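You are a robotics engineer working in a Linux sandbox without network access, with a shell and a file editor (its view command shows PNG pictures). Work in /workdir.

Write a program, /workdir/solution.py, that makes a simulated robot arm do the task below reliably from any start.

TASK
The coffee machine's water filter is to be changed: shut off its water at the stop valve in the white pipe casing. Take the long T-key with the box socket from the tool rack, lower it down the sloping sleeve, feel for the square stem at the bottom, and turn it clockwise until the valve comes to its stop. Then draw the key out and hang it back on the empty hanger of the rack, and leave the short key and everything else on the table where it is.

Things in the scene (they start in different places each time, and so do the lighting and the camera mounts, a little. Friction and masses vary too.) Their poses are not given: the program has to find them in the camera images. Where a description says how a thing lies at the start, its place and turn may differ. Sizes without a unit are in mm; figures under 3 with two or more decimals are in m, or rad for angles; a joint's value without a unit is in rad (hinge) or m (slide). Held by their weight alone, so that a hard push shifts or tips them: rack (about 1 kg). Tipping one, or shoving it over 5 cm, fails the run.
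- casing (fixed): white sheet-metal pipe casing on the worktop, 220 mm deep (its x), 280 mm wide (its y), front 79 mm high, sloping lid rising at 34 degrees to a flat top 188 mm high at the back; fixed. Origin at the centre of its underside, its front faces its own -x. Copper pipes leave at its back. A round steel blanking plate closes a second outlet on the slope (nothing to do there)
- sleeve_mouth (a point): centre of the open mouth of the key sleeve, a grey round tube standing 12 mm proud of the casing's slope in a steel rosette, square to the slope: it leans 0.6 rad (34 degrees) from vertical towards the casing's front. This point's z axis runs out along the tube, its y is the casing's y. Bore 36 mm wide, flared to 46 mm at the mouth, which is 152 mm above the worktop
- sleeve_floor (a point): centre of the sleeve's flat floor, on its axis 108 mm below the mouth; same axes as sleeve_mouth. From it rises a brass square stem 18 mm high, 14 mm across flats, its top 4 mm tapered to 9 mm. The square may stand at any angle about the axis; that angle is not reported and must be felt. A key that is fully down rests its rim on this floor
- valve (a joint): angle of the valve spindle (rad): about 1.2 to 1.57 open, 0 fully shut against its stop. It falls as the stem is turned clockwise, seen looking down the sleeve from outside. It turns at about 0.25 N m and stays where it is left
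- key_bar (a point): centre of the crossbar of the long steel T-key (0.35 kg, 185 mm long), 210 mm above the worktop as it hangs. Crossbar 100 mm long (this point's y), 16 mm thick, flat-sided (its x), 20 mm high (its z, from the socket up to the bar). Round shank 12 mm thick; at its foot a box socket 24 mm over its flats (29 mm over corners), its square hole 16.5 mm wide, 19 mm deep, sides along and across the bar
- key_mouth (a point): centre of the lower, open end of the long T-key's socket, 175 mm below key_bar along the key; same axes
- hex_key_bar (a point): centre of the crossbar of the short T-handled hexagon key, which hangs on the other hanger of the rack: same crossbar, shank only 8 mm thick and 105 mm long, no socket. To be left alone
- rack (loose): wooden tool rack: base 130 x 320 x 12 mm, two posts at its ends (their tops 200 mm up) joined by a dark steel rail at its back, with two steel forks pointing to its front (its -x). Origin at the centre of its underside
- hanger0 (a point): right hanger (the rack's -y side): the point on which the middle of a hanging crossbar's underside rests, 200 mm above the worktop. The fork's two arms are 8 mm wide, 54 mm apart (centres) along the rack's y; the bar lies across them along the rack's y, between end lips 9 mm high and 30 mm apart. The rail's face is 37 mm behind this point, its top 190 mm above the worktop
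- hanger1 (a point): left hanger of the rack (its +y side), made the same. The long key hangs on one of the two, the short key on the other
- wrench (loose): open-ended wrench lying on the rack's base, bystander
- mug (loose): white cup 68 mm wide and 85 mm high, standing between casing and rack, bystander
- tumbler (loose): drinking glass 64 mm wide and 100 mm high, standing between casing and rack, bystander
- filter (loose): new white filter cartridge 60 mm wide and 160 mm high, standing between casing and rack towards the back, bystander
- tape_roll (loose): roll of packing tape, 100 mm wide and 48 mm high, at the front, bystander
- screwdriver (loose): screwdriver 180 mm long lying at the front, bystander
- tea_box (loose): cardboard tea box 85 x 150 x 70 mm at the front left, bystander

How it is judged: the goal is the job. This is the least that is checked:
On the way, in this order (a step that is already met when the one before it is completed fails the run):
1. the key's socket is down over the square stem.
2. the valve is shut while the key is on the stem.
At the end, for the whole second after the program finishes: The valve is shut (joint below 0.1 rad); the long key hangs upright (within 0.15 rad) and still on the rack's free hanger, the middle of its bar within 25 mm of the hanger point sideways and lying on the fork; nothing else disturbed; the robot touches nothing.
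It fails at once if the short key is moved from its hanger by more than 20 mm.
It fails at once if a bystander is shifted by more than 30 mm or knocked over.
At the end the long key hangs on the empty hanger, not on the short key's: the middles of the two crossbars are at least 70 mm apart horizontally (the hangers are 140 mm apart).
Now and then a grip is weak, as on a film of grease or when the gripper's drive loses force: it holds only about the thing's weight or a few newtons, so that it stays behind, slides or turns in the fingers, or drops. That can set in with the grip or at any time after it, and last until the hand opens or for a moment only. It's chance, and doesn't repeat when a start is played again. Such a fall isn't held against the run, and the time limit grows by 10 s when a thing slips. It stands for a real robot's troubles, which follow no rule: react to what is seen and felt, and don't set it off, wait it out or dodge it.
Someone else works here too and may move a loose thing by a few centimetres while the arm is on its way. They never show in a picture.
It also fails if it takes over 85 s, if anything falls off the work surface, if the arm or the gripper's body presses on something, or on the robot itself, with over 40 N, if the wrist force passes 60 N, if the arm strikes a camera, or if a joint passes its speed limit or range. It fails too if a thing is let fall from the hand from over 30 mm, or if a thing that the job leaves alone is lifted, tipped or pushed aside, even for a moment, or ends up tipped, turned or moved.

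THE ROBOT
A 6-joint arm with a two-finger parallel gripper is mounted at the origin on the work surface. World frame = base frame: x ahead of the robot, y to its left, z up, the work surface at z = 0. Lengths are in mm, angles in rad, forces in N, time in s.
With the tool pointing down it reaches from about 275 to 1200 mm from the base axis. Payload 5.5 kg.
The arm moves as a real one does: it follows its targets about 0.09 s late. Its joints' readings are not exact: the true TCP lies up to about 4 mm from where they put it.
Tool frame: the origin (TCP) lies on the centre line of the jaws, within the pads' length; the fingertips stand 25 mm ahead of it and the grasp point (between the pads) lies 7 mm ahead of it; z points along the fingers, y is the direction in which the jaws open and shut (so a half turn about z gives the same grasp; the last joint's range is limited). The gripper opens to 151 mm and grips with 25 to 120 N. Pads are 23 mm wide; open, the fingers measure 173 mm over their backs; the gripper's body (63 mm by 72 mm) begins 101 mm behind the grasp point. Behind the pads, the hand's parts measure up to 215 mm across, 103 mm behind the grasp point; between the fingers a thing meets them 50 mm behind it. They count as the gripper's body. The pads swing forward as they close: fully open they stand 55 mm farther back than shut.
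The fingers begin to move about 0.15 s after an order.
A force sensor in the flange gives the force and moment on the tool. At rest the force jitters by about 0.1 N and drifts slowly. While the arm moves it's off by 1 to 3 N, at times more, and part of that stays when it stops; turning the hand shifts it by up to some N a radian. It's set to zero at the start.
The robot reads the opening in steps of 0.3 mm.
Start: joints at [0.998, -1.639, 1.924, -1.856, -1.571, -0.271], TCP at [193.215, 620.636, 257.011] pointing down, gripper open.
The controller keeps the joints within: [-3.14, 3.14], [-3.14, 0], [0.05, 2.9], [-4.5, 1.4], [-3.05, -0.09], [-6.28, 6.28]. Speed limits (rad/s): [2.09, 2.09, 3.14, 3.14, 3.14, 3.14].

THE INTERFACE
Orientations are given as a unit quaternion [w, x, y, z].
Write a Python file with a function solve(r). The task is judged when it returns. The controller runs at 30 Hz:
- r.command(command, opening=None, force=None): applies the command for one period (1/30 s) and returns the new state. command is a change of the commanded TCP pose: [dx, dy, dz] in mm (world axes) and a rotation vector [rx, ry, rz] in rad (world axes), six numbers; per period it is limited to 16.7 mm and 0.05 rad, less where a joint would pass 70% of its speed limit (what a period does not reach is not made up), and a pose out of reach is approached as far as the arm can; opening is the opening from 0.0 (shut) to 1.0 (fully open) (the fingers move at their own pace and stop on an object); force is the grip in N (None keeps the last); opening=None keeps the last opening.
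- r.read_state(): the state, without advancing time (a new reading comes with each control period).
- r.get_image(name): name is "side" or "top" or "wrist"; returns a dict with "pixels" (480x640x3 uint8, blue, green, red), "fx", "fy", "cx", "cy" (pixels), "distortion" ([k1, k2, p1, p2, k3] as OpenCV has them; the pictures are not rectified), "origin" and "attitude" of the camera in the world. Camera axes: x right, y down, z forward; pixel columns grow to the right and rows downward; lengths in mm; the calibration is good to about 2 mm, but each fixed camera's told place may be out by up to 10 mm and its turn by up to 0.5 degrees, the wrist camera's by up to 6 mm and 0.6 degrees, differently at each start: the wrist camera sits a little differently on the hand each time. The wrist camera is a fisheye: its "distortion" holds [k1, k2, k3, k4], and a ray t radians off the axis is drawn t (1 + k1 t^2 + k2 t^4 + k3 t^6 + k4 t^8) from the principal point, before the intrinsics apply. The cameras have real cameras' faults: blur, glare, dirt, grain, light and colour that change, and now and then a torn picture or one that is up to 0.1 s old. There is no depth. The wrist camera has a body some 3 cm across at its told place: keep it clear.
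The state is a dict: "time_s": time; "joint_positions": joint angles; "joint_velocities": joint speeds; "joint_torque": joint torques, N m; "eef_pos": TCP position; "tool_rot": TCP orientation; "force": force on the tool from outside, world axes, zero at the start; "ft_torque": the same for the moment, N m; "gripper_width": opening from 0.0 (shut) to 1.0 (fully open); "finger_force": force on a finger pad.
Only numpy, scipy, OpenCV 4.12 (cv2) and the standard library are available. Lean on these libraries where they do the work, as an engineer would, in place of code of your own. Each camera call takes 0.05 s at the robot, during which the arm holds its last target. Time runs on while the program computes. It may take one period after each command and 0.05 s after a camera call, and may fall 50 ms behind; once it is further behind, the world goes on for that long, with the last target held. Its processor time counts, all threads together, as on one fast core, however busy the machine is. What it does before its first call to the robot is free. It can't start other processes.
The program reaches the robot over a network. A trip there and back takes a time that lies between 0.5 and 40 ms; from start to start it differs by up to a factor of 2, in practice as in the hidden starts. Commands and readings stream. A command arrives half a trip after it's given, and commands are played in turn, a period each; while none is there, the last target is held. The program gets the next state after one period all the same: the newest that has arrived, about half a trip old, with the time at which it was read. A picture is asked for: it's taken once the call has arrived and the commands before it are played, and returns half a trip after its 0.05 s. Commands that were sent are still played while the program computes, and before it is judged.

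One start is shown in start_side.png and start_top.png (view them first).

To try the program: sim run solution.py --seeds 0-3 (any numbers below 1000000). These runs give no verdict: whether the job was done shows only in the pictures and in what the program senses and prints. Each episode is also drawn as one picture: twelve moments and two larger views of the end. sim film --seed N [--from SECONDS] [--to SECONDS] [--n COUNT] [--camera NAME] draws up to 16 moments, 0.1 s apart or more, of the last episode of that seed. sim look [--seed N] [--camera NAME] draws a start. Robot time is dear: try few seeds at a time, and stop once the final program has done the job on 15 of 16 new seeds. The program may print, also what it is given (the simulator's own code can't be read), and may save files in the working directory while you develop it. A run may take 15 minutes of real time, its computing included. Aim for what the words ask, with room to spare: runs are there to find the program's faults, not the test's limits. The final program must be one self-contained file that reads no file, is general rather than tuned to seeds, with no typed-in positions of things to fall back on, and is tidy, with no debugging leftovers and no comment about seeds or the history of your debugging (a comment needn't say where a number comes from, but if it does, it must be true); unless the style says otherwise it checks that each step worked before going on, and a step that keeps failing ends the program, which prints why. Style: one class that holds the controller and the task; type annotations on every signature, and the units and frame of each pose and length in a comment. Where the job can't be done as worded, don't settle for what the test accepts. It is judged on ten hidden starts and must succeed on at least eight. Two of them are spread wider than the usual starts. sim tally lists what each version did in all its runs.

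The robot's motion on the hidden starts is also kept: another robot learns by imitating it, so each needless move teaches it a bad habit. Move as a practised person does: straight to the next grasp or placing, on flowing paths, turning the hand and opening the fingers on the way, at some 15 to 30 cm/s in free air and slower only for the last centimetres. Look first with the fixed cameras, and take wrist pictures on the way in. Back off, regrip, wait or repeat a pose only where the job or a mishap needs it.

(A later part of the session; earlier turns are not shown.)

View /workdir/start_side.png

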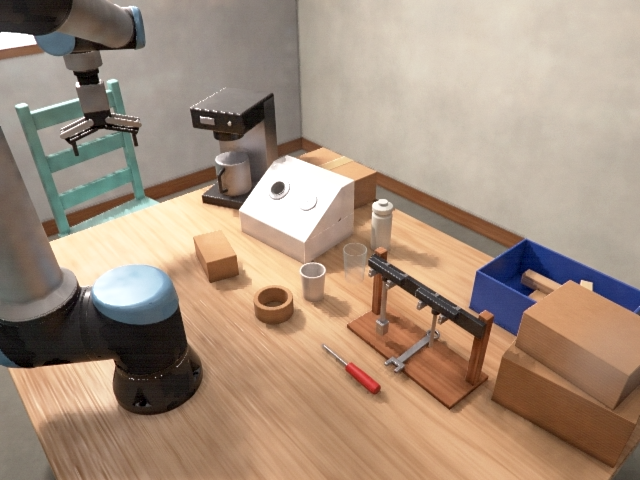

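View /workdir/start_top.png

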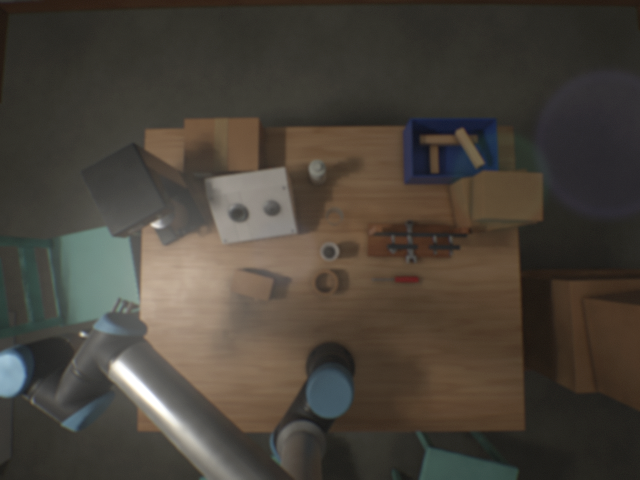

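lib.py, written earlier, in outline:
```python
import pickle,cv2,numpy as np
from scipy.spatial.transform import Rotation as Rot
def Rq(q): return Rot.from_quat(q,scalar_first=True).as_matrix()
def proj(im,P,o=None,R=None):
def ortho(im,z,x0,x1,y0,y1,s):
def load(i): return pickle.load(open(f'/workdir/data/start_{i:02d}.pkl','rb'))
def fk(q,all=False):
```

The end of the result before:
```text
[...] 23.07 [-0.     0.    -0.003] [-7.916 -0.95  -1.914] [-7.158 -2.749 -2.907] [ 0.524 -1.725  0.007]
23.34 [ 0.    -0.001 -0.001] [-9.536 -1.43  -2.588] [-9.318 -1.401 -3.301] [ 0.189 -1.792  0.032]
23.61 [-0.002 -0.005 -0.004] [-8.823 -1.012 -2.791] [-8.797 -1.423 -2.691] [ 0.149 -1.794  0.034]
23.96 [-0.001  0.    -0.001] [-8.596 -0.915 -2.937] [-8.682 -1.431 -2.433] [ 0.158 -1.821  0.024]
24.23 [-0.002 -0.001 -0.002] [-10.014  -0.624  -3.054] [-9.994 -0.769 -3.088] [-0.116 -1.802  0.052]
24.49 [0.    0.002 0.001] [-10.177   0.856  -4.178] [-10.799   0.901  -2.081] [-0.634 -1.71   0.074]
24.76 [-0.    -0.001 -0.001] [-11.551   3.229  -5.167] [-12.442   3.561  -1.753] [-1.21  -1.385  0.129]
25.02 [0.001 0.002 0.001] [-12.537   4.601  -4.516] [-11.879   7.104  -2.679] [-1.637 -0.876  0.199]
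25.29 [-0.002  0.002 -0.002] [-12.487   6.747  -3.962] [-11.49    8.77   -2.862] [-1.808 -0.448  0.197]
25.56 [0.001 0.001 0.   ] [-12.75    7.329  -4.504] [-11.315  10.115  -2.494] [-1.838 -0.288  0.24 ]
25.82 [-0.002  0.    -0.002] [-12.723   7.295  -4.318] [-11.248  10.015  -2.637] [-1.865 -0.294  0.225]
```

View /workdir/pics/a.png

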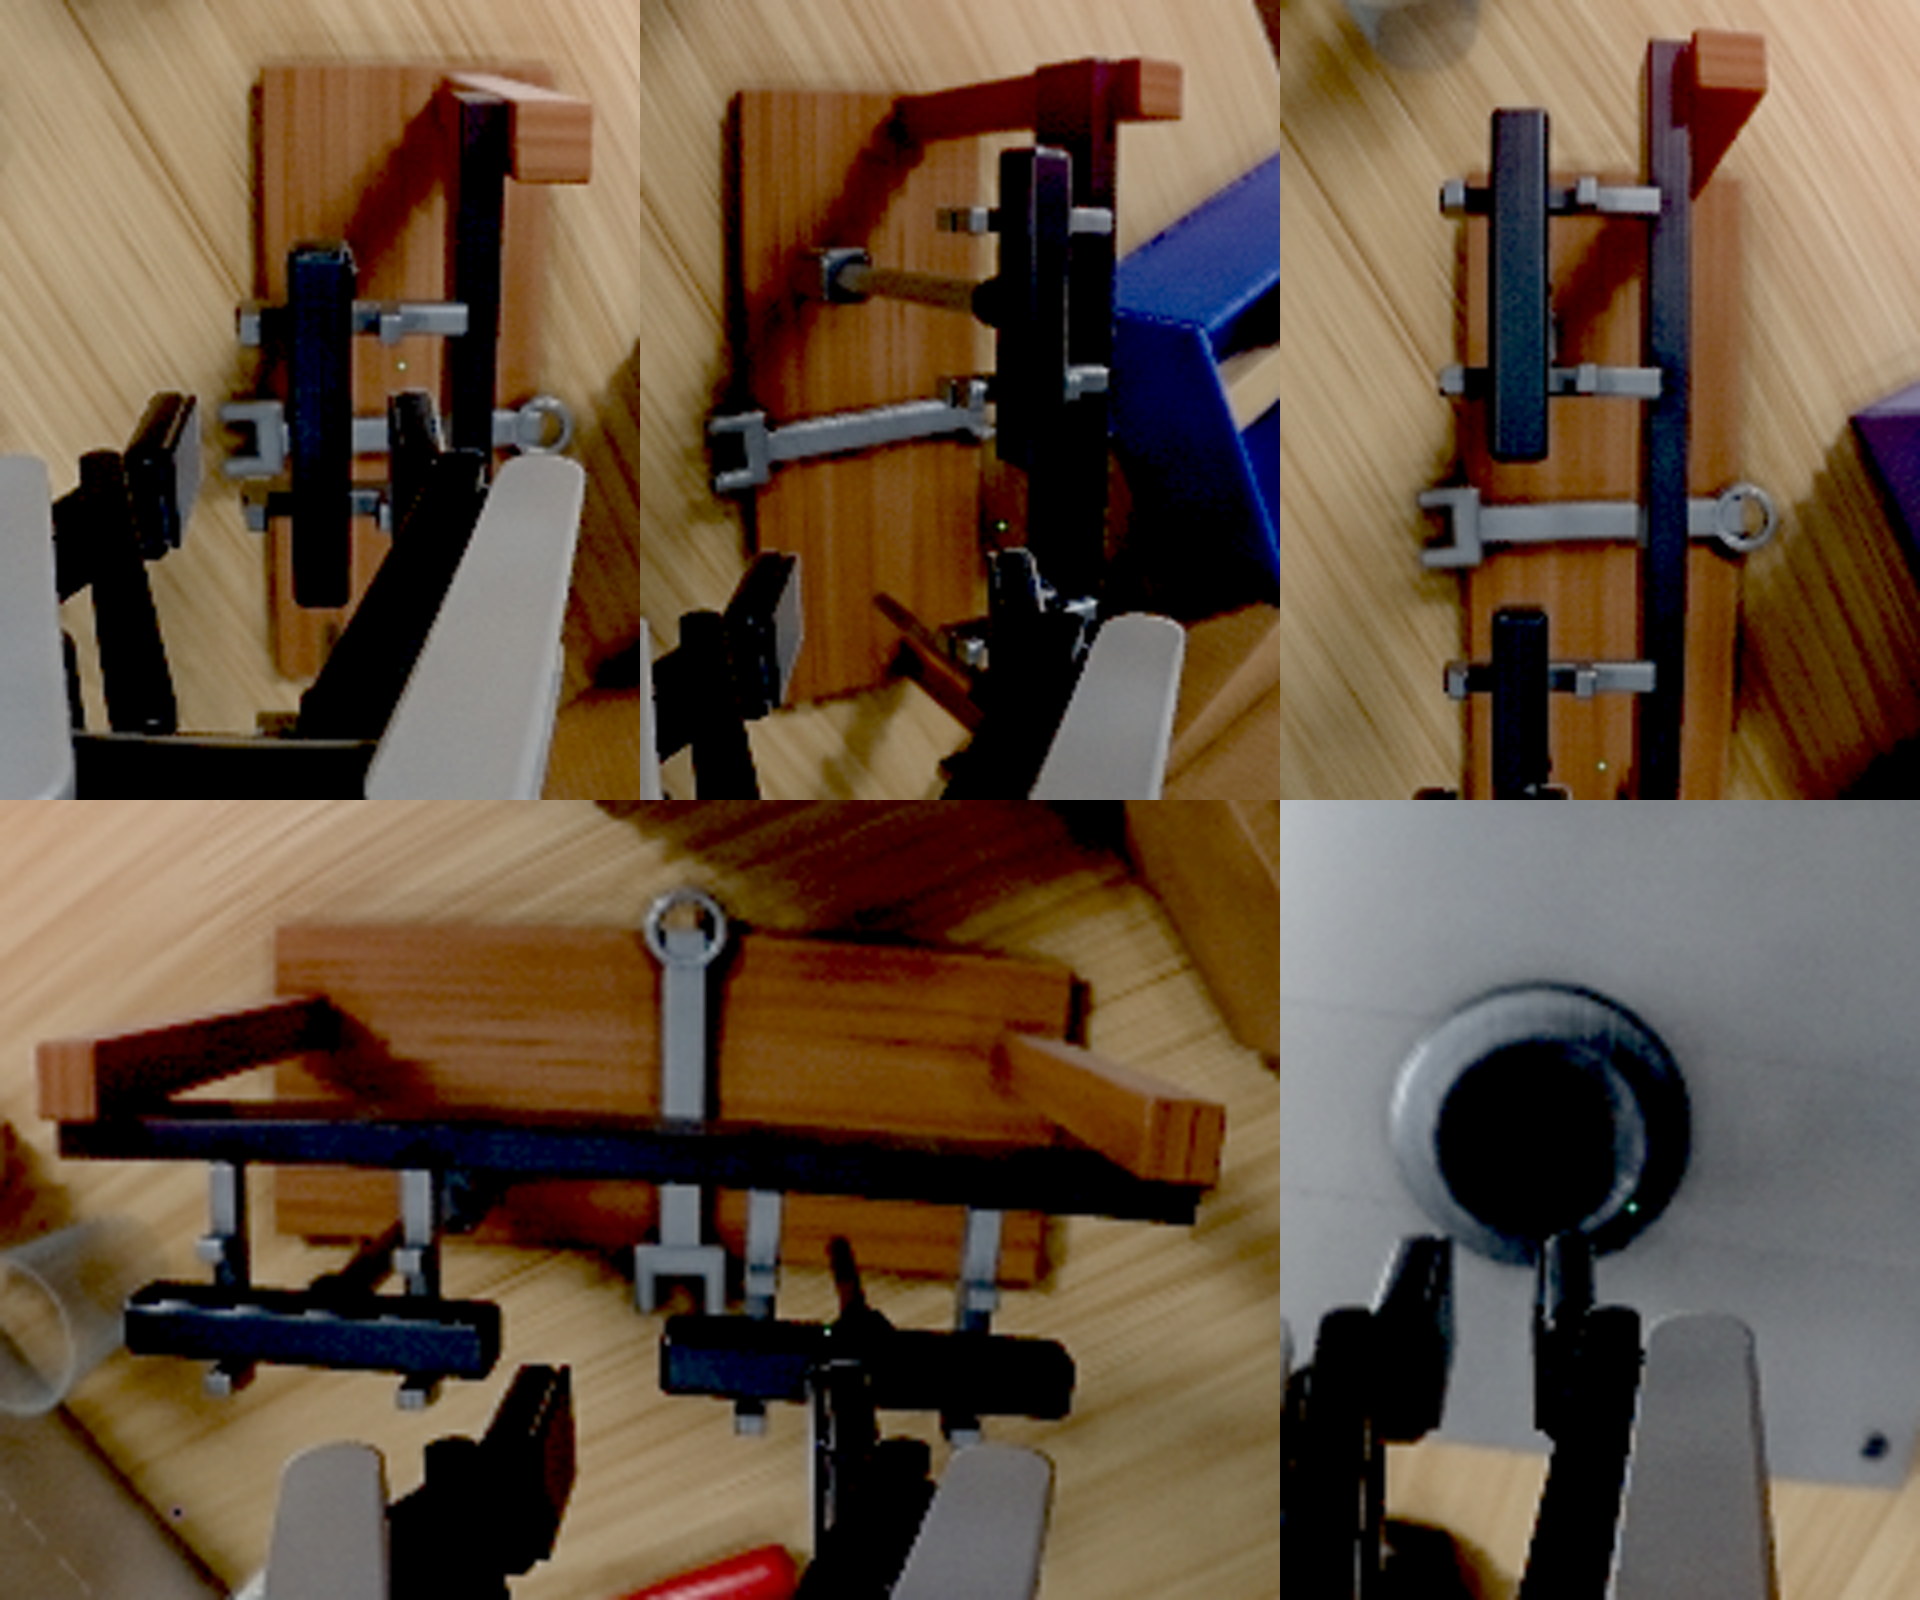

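```bash
cd /workdir; python3 - <<'E'
from lib import *
from scipy.optimize import least_squares
d=pickle.load(open('data/ex1_01.pkl','rb'))
ims=[p['im'] for p in d['pics'] if p['tag'] in('rack','casing')]
def back(im,uv,z):
    return least_squares(lambda p:proj(im,np.r_[p,z])-uv,[550,-200]).x
def b5(x,y,z): return back(ims[5],np.array([155+(x-2)/5,145+(y-802)/5]),z)
def b6(x,y,z): return back(ims[6],np.array([240+(x-1281.5)/4,60+(y-1.5)/4]),z)
def show(f,pts):
    o=(f(*pts['bar1a'])+f(*pts['bar1b']))/2
    ey=f(*pts['r1'])-f(*pts['r0']);ey/=np.linalg.norm(ey);ex=np.array([ey[1],-ey[0]]);print(o,np.arctan2(ex[1],ex[0]))
    for k,v in pts.items(): p=f(*v)-o;print(k,round(p@ex,1),round(p@ey+70,1))
show(b5,dict(bar1a=(125,1328,220),bar1b=(478,1355,220),r1=(60,1155,190),r0=(1195,1224,190),post1a=(37,1042,200),post1b=(96,1120,200),post0a=(1160,1100,200),post0b=(1217,1188,200),base1=(275,925,12),base2=(277,1234,12),base3=(1075,968,12),base4=(1037,1280,12),bar0a=(662,1372,220),bar0b=(1072,1398,220),lipb=(208,1248,209),lipf=(220,1386,209),arm=(228,1163,200)))
show(b6,dict(bar1a=(1520,110,220),bar1b=(1520,460,220),r1=(1652,40,190),r0=(1648,790,190),r2=(1690,500,190),r3=(1652,500,190),post1a=(1697,32,200),post1b=(1766,88,200),lipf=(1441,382,209),lipf2=(1461,382,209),lipb=(1577,378,209),lipb2=(1596,378,209),arm=(1661,382,200),bar0=(1520,610,220)))
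ims=[load(i)['wrist'][0]['pixels'] for i in (0,2)]
cv2.imwrite('pics/a.png',np.vstack([cv2.resize((255*(i[270:390,110:490]/255.)**.6).astype(np.uint8),None,fx=5,fy=5,interpolation=cv2.INTER_CUBIC) for i in ims]))
E
```

View /workdir/pics/a.png

```text
[ 584.725 -192.404] -0.511992247098761
bar1a 0.0 118.0
bar1b -0.0 22.0
r1 38.3 153.5
r0 38.3 -155.2
post1a 71.3 153.3
post1b 50.1 134.4
post0a 70.5 -137.3
post0b 50.2 -155.8
base1 97.6 159.6
base2 -32.3 159.3
base3 97.6 -159.2
base4 -30.3 -159.2
bar0a -1.0 -22.0
bar0b -0.6 -120.0
lipb 19.2 96.9
lipf -18.4 96.4
arm 39.4 94.2
[ 579.729 -198.849] -0.5076527191063986
bar1a 0.1 118.4
bar1b -0.1 21.6
r1 37.8 154.1
r0 37.8 -80.5
r2 48.2 9.5
r3 37.1 9.3
post1a 49.9 153.4
post1b 69.4 135.9
lipf -21.6 43.4
lipf2 -16.2 43.2
lipb 14.9 43.9
lipb2 20.0 43.9
arm 38.4 43.7
bar0 -0.4 -18.4
```

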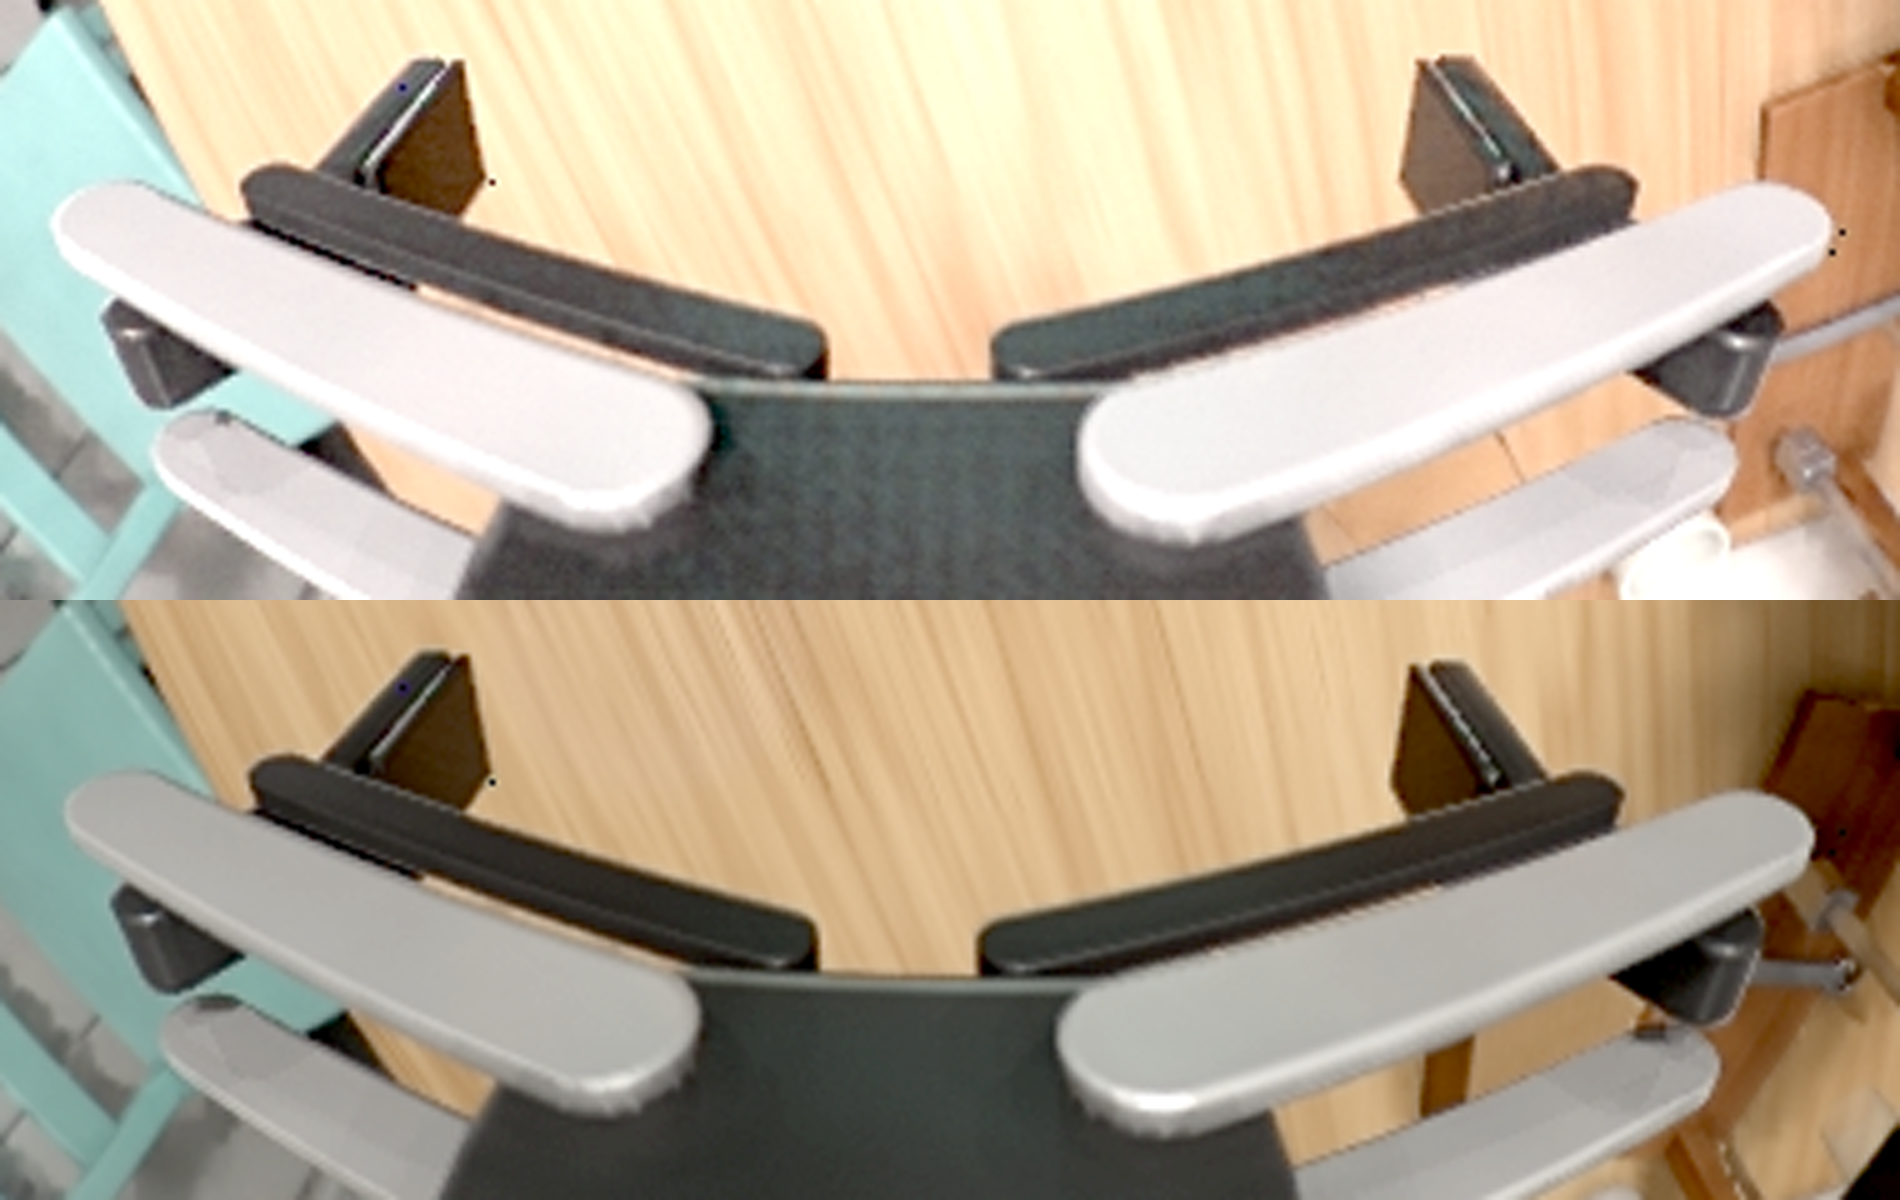

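```bash
cd /workdir; cat > p1_vision.py <<'E'
"""Shut the coffee machine's stop valve with the long T-key and hang the key back.

Units are mm, rad, N, N m and s. A pose is a 4x4 matrix that takes a thing's own
frame to the world (the robot's base frame), unless a comment says otherwise.
Things are found by fitting edge models to the pictures; contacts are felt.
"""
from collections import deque
from collections.abc import Callable, Generator, Iterator, Sequence
from types import SimpleNamespace as Record
from typing import Any

import cv2
import numpy as np
from scipy.interpolate import make_interp_spline
from scipy.ndimage import gaussian_filter1d
from scipy.spatial.transform import Rotation

Array = np.ndarray
Span = tuple[float, float]

# Casing frame, mm.
SLOPE = 0.6  # rad, the lid's rise and the sleeve's lean
MOUTH = np.array([-24.5, 45.0, 152.0])  # centre of the sleeve's mouth
PLATE_Y = -70.0  # centre of the blanking plate
SLEEVE_DEPTH = 108.0
STEM_HEIGHT = 18.0
# Rack frame, mm: centres of the crossbars as they hang on hanger 0 and hanger 1.
HANGING = np.array([[-33.0, -70.0, 210.0], [-33.0, 70.0, 210.0]])
KEY_LENGTH = 175.0  # mm from the crossbar's centre to the socket's rim
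# Tool frame, mm: strokes of the fully open hand's outline as the wrist camera sees it (+y side).
HAND_OUTLINE = np.array([
    [[0, 0, 0], [0, 0, 0]],
])


# ---------------------------------------------------------------- poses

def pose(position: Sequence[float] = (0, 0, 0), turn: Sequence[float] = (0, 0, 0)) -> Array:
    """Pose from a position (mm) and a rotation vector (rad)."""
    result = np.eye(4)
    result[:3, :3] = cv2.Rodrigues(np.asarray(turn, float))[0]
    result[:3, 3] = position
    return result


def told_pose(position: Array, quaternion: Array) -> Array:
    """Pose from a position (mm) and a quaternion [w, x, y, z]."""
    return pose(position, Rotation.from_quat(quaternion, scalar_first=True).as_rotvec())


def apply(frame: Array, points: Array) -> Array:
    """Points (mm) given in a frame, expressed in that frame's parent."""
    return points @ frame[:3, :3].T + frame[:3, 3]


def turn_between(start: Array, end: Array) -> Array:
    """Rotation vector (rad, world axes) that turns one pose into another."""
    return Rotation.from_matrix(end[:3, :3] @ start[:3, :3].T).as_rotvec()


def yaw_of(frame: Array) -> float:
    """Heading (rad) of an upright thing."""
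    return float(np.arctan2(-frame[0, 1], frame[1, 1]))


def upright(frame: Array) -> Array:
    """The same place and heading, without any tilt."""
    return pose(frame[:3, 3], (0, 0, yaw_of(frame)))


# ---------------------------------------------------------------- edge models
# A model holds sample points on a thing's edges (mm, its own frame), each with the edge's
# direction, the normals of the two faces that meet there and a weight, and the face planes
# of the convex solids that can hide them.

def stroke(start: Array, end: Array, faces: Array, weight: float, step: float) -> Array:
    """Rows [point, direction, two face normals, weight], about step mm apart along an edge."""
    length = np.linalg.norm(end - start)
    count = max(1, round(length / step))
    points = start + np.outer((np.arange(count) + 0.5) / count, end - start)
    return np.c_[points, np.tile(np.r_[(end - start) / length, np.ravel(faces), weight], (count, 1))]


def prism(outline: Array, heights: Span, frame: Array, weight: float, step: float) -> Record:
    """A convex anticlockwise outline (mm) drawn out along the z axis of a frame."""
    low, high = (apply(frame, np.c_[outline, np.full(len(outline), z)]) for z in heights)
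    up = frame[:3, 2]
    sides = np.cross(np.roll(low, -1, axis=0) - low, up)
    sides /= np.linalg.norm(sides, axis=1, keepdims=True)
    rows = []
    for i in range(len(outline)):
        rows += [stroke(low[i - 1], low[i], [sides[i - 1], -up], weight, step),
                 stroke(high[i - 1], high[i], [sides[i - 1], up], weight, step),
                 stroke(low[i], high[i], [sides[i - 1], sides[i]], weight, step)]
    normals = np.vstack([sides, up, -up])
    planes = np.c_[normals, -np.sum(normals * np.vstack([low, high[0], low[0]]), axis=1)]
    return Record(edges=np.vstack(rows), solids=np.resize(planes, (1, 8, 4)))


def box(x: Span, y: Span, z: Span, weight: float = 1.0, step: float = 10.0) -> Record:
    """A box between the given limits (mm)."""
    outline = np.array([(x[0], y[0]), (x[1], y[0]), (x[1], y[1]), (x[0], y[1])], float)
    return prism(outline, z, pose(), weight, step)


def ring(frame: Array, radius: float, weight: float) -> Record:
    """A circle (mm) about a frame's z axis, seen from above it."""
    angles = np.linspace(0, 2 * np.pi, 28, endpoint=False)
    out = np.c_[np.cos(angles), np.sin(angles), 0 * angles] @ frame[:3, :3].T
    up = frame[:3, 2]
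    edges = np.c_[frame[:3, 3] + radius * out, np.cross(up, out),
                  np.tile(np.r_[up, -up, weight], (len(out), 1))]
    return Record(edges=edges, solids=np.empty((0, 8, 4)))


def joined(*models: Record) -> Record:
    """Several models in the same frame as one."""
    return Record(edges=np.vstack([m.edges for m in models]),
                  solids=np.vstack([m.solids for m in models]))


def placed(model: Record, frame: Array, weight: float = 1.0) -> Record:
    """A model expressed in its frame's parent; with weight 0 it only hides things."""
    vectors = (model.edges[:, 3:12].reshape(-1, 3) @ frame[:3, :3].T).reshape(-1, 9)
    edges = np.c_[apply(frame, model.edges[:, :3]), vectors, model.edges[:, 12] * weight]
    return Record(edges=edges[edges[:, 12] > 0], solids=model.solids @ np.linalg.inv(frame))


def casing_model() -> Record:
    """The casing with its rosette, sleeve and blanking plate (casing frame)."""
    profile = np.array([(-110, 0), (110, 0), (110, 188), (49.3, 188), (-110, 79)])
    lid = pose(MOUTH, (0, -SLOPE, 0))
    return joined(prism(profile, (-140, 140), pose(turn=(np.pi / 2, 0, 0)), 1.0, 12.0),
                  ring(lid @ pose((0, 0, -11)), 34.0, 1.0), ring(lid, 23.0, 0.4),
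                  ring(lid @ pose((0, PLATE_Y - MOUTH[1], -10)), 29.0, 1.0))


def rack_model() -> Record:
    """Base, rail, posts and forks (rack frame)."""
    parts = [box((-65, 65), (-160, 160), (0, 12), 0.7, 14), box((4, 16), (-155, 155), (160, 190))]
    parts += [box((17, 37), (y - 10, y + 10), (12, 200), 0.7, 12) for y in (-145, 145)]
    for y in (-97, -43, 43, 97):
        parts.append(box((-54, 6), (y - 4, y + 4), (192, 200), 0.6))
    return joined(*parts)


def hand_model(opening: float) -> Record:
    """Generous bounds of the hand (tool frame) at an opening (mm), to tell what it hides."""
    parts = [box((-38, 38), (-48, 48), (-185, -92), step=200)]
    for side in (-1, 1):
        inner = opening / 2
        parts += [box((-14, 14), sorted(side * np.array([inner - 2, inner + 14])), (-20, 28), step=200),
                  box((-26, 26), sorted(side * np.array([inner - 9, inner + 36])), (-110, -12), step=200)]
    return joined(*parts)


def outline_model() -> Record:
    """The open hand's outline (tool frame)."""
    strokes = np.vstack([HAND_OUTLINE, HAND_OUTLINE * (1, -1, 1)])
    faces = np.array([(0, 0, -1), (0, 0, 1)])
    return Record(edges=np.vstack([stroke(a, b, faces, 1.0, 2.5) for a, b in strokes]),
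                  solids=np.empty((0, 8, 4)))


CASING = casing_model()
RACK = rack_model()
# Key frame: origin at the crossbar's centre, y along the bar, z from the socket up to the bar.
BAR = box((-8, 8), (-49.5, 49.5), (-10, 9.5), step=5)
SHANK = box((-5, 5), (-5, 5), (-95, -10), 0.5)
LOWER_KEY = joined(box((-5, 5), (-5, 5), (-147, -100), step=5),
                   box((-11.5, 11.5), (-11.5, 11.5), (-KEY_LENGTH, -147), step=5))
LONG_KEY = joined(BAR, SHANK, LOWER_KEY)
FULL_RACK = joined(RACK, *(placed(BAR, pose(centre), 0.5) for centre in HANGING))
NOTHING = placed(ring(pose(), 1.0, 1.0), pose(), 0.0)


# ---------------------------------------------------------------- pictures

def make_view(picture: dict[str, Any], blur: float) -> Record:
    """A picture prepared for edge finding (blur in pixels), with its camera's told pose."""
    pixels = picture["pixels"]
    floor = 4.0 + 0.25 * float(np.median(pixels[120:360:4, 160:480:4]))
    tone = cv2.LUT(pixels, np.log(np.arange(256) + floor).astype(np.float32))
    return Record(tone=cv2.GaussianBlur(tone, (0, 0), blur), field=None, screen=NOTHING,
                  camera=told_pose(picture["origin"], picture["attitude"]),
                  focal=np.array([picture["fx"], picture["fy"]]),
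                  centre=np.array([picture["cx"], picture["cy"]]),
                  distortion=np.asarray(picture["distortion"]))


def project(view: Record, points: Array) -> Array:
    """Pixels of world points (mm)."""
    local = (points - view.camera[:3, 3]) @ view.camera[:3, :3]
    matrix = np.array([[view.focal[0], 0, view.centre[0]], [0, view.focal[1], view.centre[1]], [0, 0, 1]])
    local[:, 2] = np.maximum(local[:, 2], 1.0)
    zero = np.zeros(3)
    if len(view.distortion) == 4:
        return cv2.fisheye.projectPoints(local[None], zero, zero, matrix, view.distortion)[0][0]
    return cv2.projectPoints(local, zero, zero, matrix, view.distortion)[0][:, 0]


def hidden(solids: Array, eye: Array, points: Array) -> Array:
    """Which points (mm) lie behind one of the convex solids, seen from the eye."""
    planes = solids.reshape(-1, 4).astype(np.float32)
    at_eye = (planes[:, :3] @ eye + planes[:, 3] + 0.3).astype(np.float32)[:, None]
    closing = planes[:, :3] @ (points - eye).T.astype(np.float32) + 1e-6
    crossing = (-at_eye / closing).reshape(len(solids), 8, len(points))
    enters = closing.reshape(crossing.shape) < 0
    first = np.where(enters, crossing, 0).max(axis=1)
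    return (first < np.where(enters, 1, crossing).min(axis=1).clip(max=1)).any(axis=0)


def seen_edges(view: Record, model: Record, frame: Array) -> Array:
    """Rows [point, direction, weight] of a model's visible edges, in its own frame."""
    eye = apply(np.linalg.inv(frame), view.camera[:3, 3])
    edges = model.edges
    sight = eye - edges[:, :3]
    facing = (np.sum(sight * edges[:, 6:9], axis=1) > 0) * 1 + (np.sum(sight * edges[:, 9:12], axis=1) > 0)
    edges = np.c_[edges[:, :6], edges[:, 12] * np.where(facing == 1, 1.0, 0.3)][facing > 0]
    edges = edges[~hidden(np.vstack([model.solids, view.screen.solids @ frame]), eye, edges[:, :3])]
    if len(edges):
        pixels = project(view, apply(frame, edges[:, :3]))
        edges = edges[np.all((pixels > 8) & (pixels < (632, 472)), axis=1)]
    return edges


def draw_edges(view: Record, edges: Array, frame: Array) -> tuple[Array, Array, Array, Array]:
    """World points (mm), pixels, unit normals in the picture, and pixels per mm of world shift."""
    points = apply(frame, edges[:, :3])
    pixels, *shifted = project(view, (points + np.eye(4, 3, -1)[:, None]).reshape(-1, 3)).reshape(4, -1, 2)
    gain = np.stack(shifted, axis=2) - pixels[:, :, None]
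    along = np.einsum("nij,nj->ni", gain, edges[:, 3:6] @ frame[:3, :3].T)
    normals = along[:, ::-1] * (1, -1) / (np.linalg.norm(along, axis=1, keepdims=True) + 1e-9)
    return points, pixels, normals, gain


def edge_field(view: Record) -> Array:
    """Per pixel, the edge's strength (0 to 1) and twice its normal's angle, as a complex number."""
    if view.field is None:
        gx, gy = (cv2.Sobel(view.tone, cv2.CV_32F, dx, 1 - dx, scale=1 / 8) for dx in (1, 0))
        xx, yy, xy = (cv2.transform(a * b, np.ones((1, 3))) for a, b in ((gx, gx), (gy, gy), (gx, gy)))
        total = xx + yy + 0.004
        field = cv2.GaussianBlur(cv2.merge([(xx - yy) / total, 2 * xy / total]), (0, 0), 1.0)
        view.field = field.view(np.complex64)[:, :, 0]
    return view.field


def shift_scores(view: Record, model: Record, frame: Array, shifts: Array) -> Array:
    """How well (at most 1) the model's edges match, for each horizontal shift (mm, world)."""
    edges = seen_edges(view, model, frame)
    if len(edges) < 20:
        return np.zeros(len(shifts))
    odds = np.cumsum(edges[:, 6])
    edges = edges[np.searchsorted(odds, np.linspace(0, odds[-1], 141, endpoint=False))]
    _, pixels, normals, gain = draw_edges(view, edges, frame)
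    steps = np.c_[shifts, np.ones(len(shifts))].astype(np.float32)
    u, v = (steps @ np.c_[gain[:, k, :2], pixels[:, k] + 0.5].T.astype(np.float32) for k in (0, 1))
    found = edge_field(view).take(v.astype(np.int32) * 640 + u.astype(np.int32), mode="clip")
    return (found @ ((normals @ (1, -1j)) ** 2).astype(np.complex64)).real / len(edges)


def search(view: Record, model: Record, frame: Array, reach: Span, step: float,
           turns: Array) -> Generator[None, None, list[tuple[float, Array]]]:
    """Best score and pose for each turn (rad) of a pose, within reach (mm, world x and y) of it."""
    axes = [step * np.arange(-(r // step), r // step + 1) for r in reach]
    shifts = np.stack(np.meshgrid(*axes), axis=-1).reshape(-1, 2)
    best = []
    for turn in turns:
        turned = frame @ pose(turn=(0, 0, turn))
        scores = shift_scores(view, model, turned, shifts)
        best.append((float(scores.max()), pose((*shifts[scores.argmax()], 0)) @ turned))
        yield
    return best


def nearest_edges(view: Record, pixels: Array, normals: Array, reach: float) -> tuple[Array, Array]:
    """Offset (pixels, along the normal) and clarity (0 to 1) of the likeliest edge within reach."""
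    offsets = np.arange(-np.ceil(reach) - 2, np.ceil(reach) + 2.1, 0.5)
    profile = 0.0
    for slide in (-1.2, 0.0, 1.2):
        spots = (pixels + slide * normals[:, ::-1] * (1, -1))[:, None] + offsets[:, None] * normals[:, None]
        profile = profile + cv2.remap(view.tone, spots.astype(np.float32), None, cv2.INTER_LINEAR) / 3
    slope, offsets = np.linalg.norm(profile[:, 2:] - profile[:, :-2], axis=2), offsets[2:-2]
    left, middle, right = slope[:, :-2], slope[:, 1:-1], slope[:, 2:]
    merit = np.sqrt(middle) * np.exp(-(offsets / reach) ** 2) * ((middle >= left) & (middle > right))
    pick = np.arange(len(pixels)), merit.argmax(axis=1)
    left, middle, right = left[pick], middle[pick], right[pick]
    fine = 0.25 * (left - right) / np.minimum(left - 2 * middle + right, -1e-6)
    clarity = middle ** 2 / (middle ** 2 + 0.06 ** 2) * (merit[pick] > 0)
    return offsets[pick[1]] + fine.clip(-0.5, 0.5), clarity


def fit(view: Record, model: Record, frame: Array, spread: Sequence[float],
        reaches: Sequence[float] = (5, 3, 2, 2)) -> Generator[None, None, tuple[float, Array]]:
    """Pull a pose onto the picture's edges; gives the share of edges matched, and the pose.

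    spread is how far it is expected to be off: mm along, then rad about its own axes.
    reaches are the search distances (pixels) of the successive rounds.
    """
    stiffness = np.diag(np.asarray(spread, float) ** -2)
    edges = seen_edges(view, model, frame)
    if len(edges) < 12:
        return 0.0, frame
    pivot = pose(edges[:, :3].mean(axis=0))
    change, result = np.zeros(6), frame
    for reach in reaches:
        yield
        _, pixels, normals, gain = draw_edges(view, edges, result)
        offsets, clarity = nearest_edges(view, pixels, normals, reach)
        by_shift = np.einsum("ni,nij->nj", normals, gain) @ result[:3, :3]
        jacobian = np.c_[by_shift, np.cross(edges[:, :3] - pivot[:3, 3], by_shift)]
        step, misses = np.zeros(6), offsets
        for scale in (reach, reach / 2, reach / 3):
            weights = edges[:, 6] * clarity / (1 + (misses / scale) ** 2) ** 2
            step = np.linalg.solve(jacobian.T * weights @ jacobian + stiffness,
                                   jacobian.T @ (weights * offsets) - stiffness @ change)
            misses = offsets - jacobian @ step
        change += step
        result = frame @ pivot @ pose(change[:3], change[3:]) @ np.linalg.inv(pivot)
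    return float(np.average(clarity * np.exp(-misses ** 2), weights=edges[:, 6])), result


def finish(job: Generator[None, None, Any]) -> Any:
    """Run a piece of picture work to its end at once, and give its result."""
    while True:
        try:
            next(job)
        except StopIteration as stop:
            return stop.value
E
cat > dv.py <<'E'
from lib import *
import time
def overlay(im,view,items,S,crop=None,s=3):
    px=(255*(im['pixels']/255.)**.6).astype(np.uint8);allp=[]
    for m,f,c in items:
        e=S.seen_edges(view,m,f)
        allp.append((S.project(view,S.apply(f,e[:,:3])) if len(e) else np.zeros((0,2)),c))
    if crop is None:
        q=np.vstack([a for a,c in allp]);c=(q.min(0)+q.max(0))/2 if len(q) else np.array([320,240]);crop=(int(np.clip(c[0]-100,0,440)),int(np.clip(c[1]-100,0,280)),200,200)
    x,y,w,h=crop;o=cv2.resize(px[y:y+h,x:x+w],None,fx=s,fy=s,interpolation=cv2.INTER_CUBIC)
    for p,c in allp:
        for u in (p-(x,y)+.5)*s-.5: cv2.circle(o,tuple(np.round(u*16).astype(int)),16,c,-1,cv2.LINE_AA,4)
    return o
def mont(ims,n,name='pics/a.png'):
    ims=list(ims)
    while len(ims)%n: ims.append(ims[0]*0)
    cv2.imwrite(name,np.vstack([np.hstack(ims[j:j+n]) for j in range(0,len(ims),n)]))
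def p6(f): return np.r_[f[:3,3],np.degrees(Rot.from_matrix(f[:3,:3]).as_euler('xyz'))]
E
cat > t_coarse.py <<'E'
from dv import *
import p1_vision as S,sys
cv2.setNumThreads(1)
def locate(top,side,model):
    c=[]
    for y in (-330,0,330):
        c+=S.finish(S.search(top,model,S.pose((560,y,0)),(200,170),8,np.arange(-1,1.01,.08)))
    c.sort(key=lambda a:-a[0]);k=[]
    for s,f in c:
        if all(np.linalg.norm(f[:2,3]-g[:2,3])>20 or abs(S.yaw_of(f)-S.yaw_of(g))>.2 for _,g in k): k.append((s,f))
        if len(k)==4:break
    out=[]
    for s,f in k:
        q,f=S.finish(S.fit(top,model,f,(10,10,3,.005,.005,.05),(3,2,2)))
        s=S.shift_scores(top,model,f,np.zeros((1,2)))[0]
        s2,g=max(S.finish(S.search(side,model,f,(24,24),3,[-.03,0,.03])),key=lambda a:a[0])
        q2,g=S.finish(S.fit(side,model,g,(10,10,6,.007,.007,.03),(3,2,2)))
        out.append((s+s2,s,s2,q,q2,f,g))
    return sorted(out,key=lambda a:-a[0])
A=[];B=[];res={}
for i in range(24):
    d=load(i);t=time.process_time();top=S.make_view(d['top'][0],.8);side=S.make_view(d['side'][0],.8)
    c=locate(top,side,S.CASING);side.screen=S.placed(S.CASING,c[0][6],0);r=locate(top,side,S.FULL_RACK)
    ev=[]
    for h in (0,1):
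        m=S.joined(S.LOWER_KEY,S.placed(S.FULL_RACK,S.pose(-S.HANGING[h]),0))
        ev.append(S.finish(S.search(side,m,r[0][6]@S.pose(S.HANGING[h]),(6,6),2,[0]))[0][0])
    print(i,'%.2f'%(time.process_time()-t),'C',np.array(c[0][:5]),'%.2f'%c[1][0],p6(c[0][5])[[0,1,5]].round(),'R',np.array(r[0][:5]),'%.2f'%r[1][0],p6(r[0][5])[[0,1,5]].round(),np.array(ev))
    res[i]=(c[0][5],r[0][5])
    side.screen=S.NOTHING
    A.append(overlay(d['side'][0],side,[(S.CASING,c[0][6],(0,0,255)),(S.FULL_RACK,r[0][6],(0,255,0))],S,(220,130,310,290),1.3))
mont(A,6);pickle.dump(res,open('data/coarse.pkl','wb'))
E
export OPENBLAS_NUM_THREADS=1; python3 t_coarse.py
```

View /workdir/pics/a.png

```text
0 0.25 C [1.223 0.717 0.507 0.645 0.581] 0.53 [ 535. -155.  -11.] R [0.492 0.194 0.298 0.34  0.529] 0.36 [583. 193.  -4.] [0.097 0.072]
1 0.25 C [1.081 0.595 0.485 0.614 0.629] 0.53 [516. 190.  12.] R [0.788 0.369 0.419 0.502 0.641] 0.39 [ 574. -262.  -29.] [-0.106  0.367]
2 0.24 C [1.255 0.716 0.539 0.616 0.589] 0.79 [ 583. -261.   -9.] R [0.612 0.3   0.313 0.543 0.562] 0.42 [534. 190. -29.] [-0.158  0.19 ]
3 0.25 C [1.229 0.661 0.568 0.623 0.672] 0.43 [569. 153. -26.] R [0.842 0.372 0.47  0.529 0.651] 0.42 [ 564. -266.   14.] [ 0.25  -0.025]
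4 0.25 C [1.299 0.686 0.613 0.6   0.695] 0.69 [ 618. -247.  -10.] R [0.671 0.32  0.351 0.464 0.608] 0.32 [561. 206.  11.] [0.042 0.286]
5 0.25 C [1.005 0.607 0.398 0.625 0.431] 0.51 [570. 231.  15.] R [0.725 0.339 0.386 0.487 0.622] 0.43 [ 543. -196.  -28.] [0.277 0.198]
6 0.28 C [1.264 0.628 0.636 0.573 0.609] 0.55 [ 569. -252.  -17.] R [0.719 0.361 0.358 0.431 0.6  ] 0.41 [614. 236.  -3.] [-0.076  0.286]
7 0.22 C [1.017 0.699 0.317 0.642 0.371] 0.44 [573. 272.  -6.] R [0.842 0.39  0.452 0.452 0.641] 0.41 [ 571. -273.  -13.] [0.197 0.071]
8 0.23 C [1.202 0.68  0.522 0.624 0.57 ] 0.51 [ 512. -301.  -17.] R [0.783 0.444 0.339 0.627 0.582] 0.58 [516. 209.  -7.] [0.168 0.109]
9 0.25 C [1.023 0.562 0.461 0.506 0.562] 0.57 [620. 281.   8.] R [0.751 0.352 0.399 0.471 0.555] 0.35 [ 627. -257.   10.] [0.05  0.132]
10 0.24 C [1.279 0.688 0.591 0.612 0.612] 0.69 [ 627. -266.   -8.] R [0.565 0.287 0.278 0.447 0.525] 0.30 [579. 286.  16.] [-0.048  0.152]
11 0.25 C [1.077 0.568 0.509 0.529 0.575] 0.46 [ 509. -286.  -35.] R [0.201 0.123 0.078 0.171 0.173] 0.19 [ 660. -387.    2.] [-0.002  0.   ]
12 0.25 C [1.127 0.617 0.51  0.516 0.664] 0.54 [579. 241.  -7.] R [0.76  0.336 0.423 0.475 0.478] 0.40 [ 561. -142.    9.] [0.289 0.176]
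13 0.23 C [1.2   0.618 0.582 0.56  0.666] 0.66 [547. 255.  15.] R [0.791 0.325 0.466 0.512 0.697] 0.36 [ 633. -187.  -24.] [0.127 0.166]
14 0.24 C [1.241 0.665 0.576 0.601 0.675] 0.67 [599. 265.   9.] R [0.771 0.358 0.413 0.503 0.573] 0.43 [ 571. -257.    7.] [0.403 0.116]
15 0.25 C [1.192 0.713 0.479 0.644 0.545] 0.68 [ 558. -257.   -7.] R [0.622 0.294 0.328 0.427 0.554] 0.37 [567. 142. -20.] [-0.078  0.333]
16 0.25 C [1.109 0.627 0.482 0.568 0.576] 0.52 [595. 214.  -3.] R [0.79  0.384 0.406 0.534 0.564] 0.42 [ 552. -305.   11.] [0.361 0.037]
17 0.25 C [1.383 0.741 0.642 0.641 0.636] 0.60 [ 608. -260.   -3.] R [0.771 0.394 0.377 0.493 0.589] 0.48 [557. 136. -21.] [ 0.237 -0.035]
18 0.26 C [0.9   0.549 0.351 0.462 0.453] 0.45 [630. 259.  -9.] R [0.631 0.237 0.394 0.383 0.606] 0.31 [ 543. -274.  -15.] [-0.009  0.288]
19 0.24 C [1.179 0.719 0.46  0.664 0.597] 0.73 [581. 273. -10.] R [0.745 0.327 0.418 0.446 0.649] 0.34 [ 590. -213.  -13.] [-0.045  0.29 ]
20 0.23 C [1.25  0.698 0.553 0.607 0.692] 0.57 [582. 218.   1.] R [0.819 0.367 0.452 0.568 0.6  ] 0.42 [ 498. -253.    2.] [0.182 0.076]
21 0.25 C [1.157 0.697 0.46  0.557 0.637] 0.74 [ 623. -236.   -9.] R [0.57  0.266 0.304 0.456 0.544] 0.28 [554. 248. -32.] [ 0.372 -0.05 ]
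22 0.25 C [1.147 0.606 0.541 0.504 0.608] 0.60 [586. 278.   3.] R [0.829 0.383 0.446 0.555 0.568] 0.37 [ 554. -246.   13.] [0.005 0.274]
23 0.24 C [1.197 0.674 0.523 0.564 0.615] 0.65 [ 605. -249.   -9.] R [0.675 0.343 0.331 0.539 0.583] 0.43 [523. 288.  -9.] [-0.119  0.281]
```

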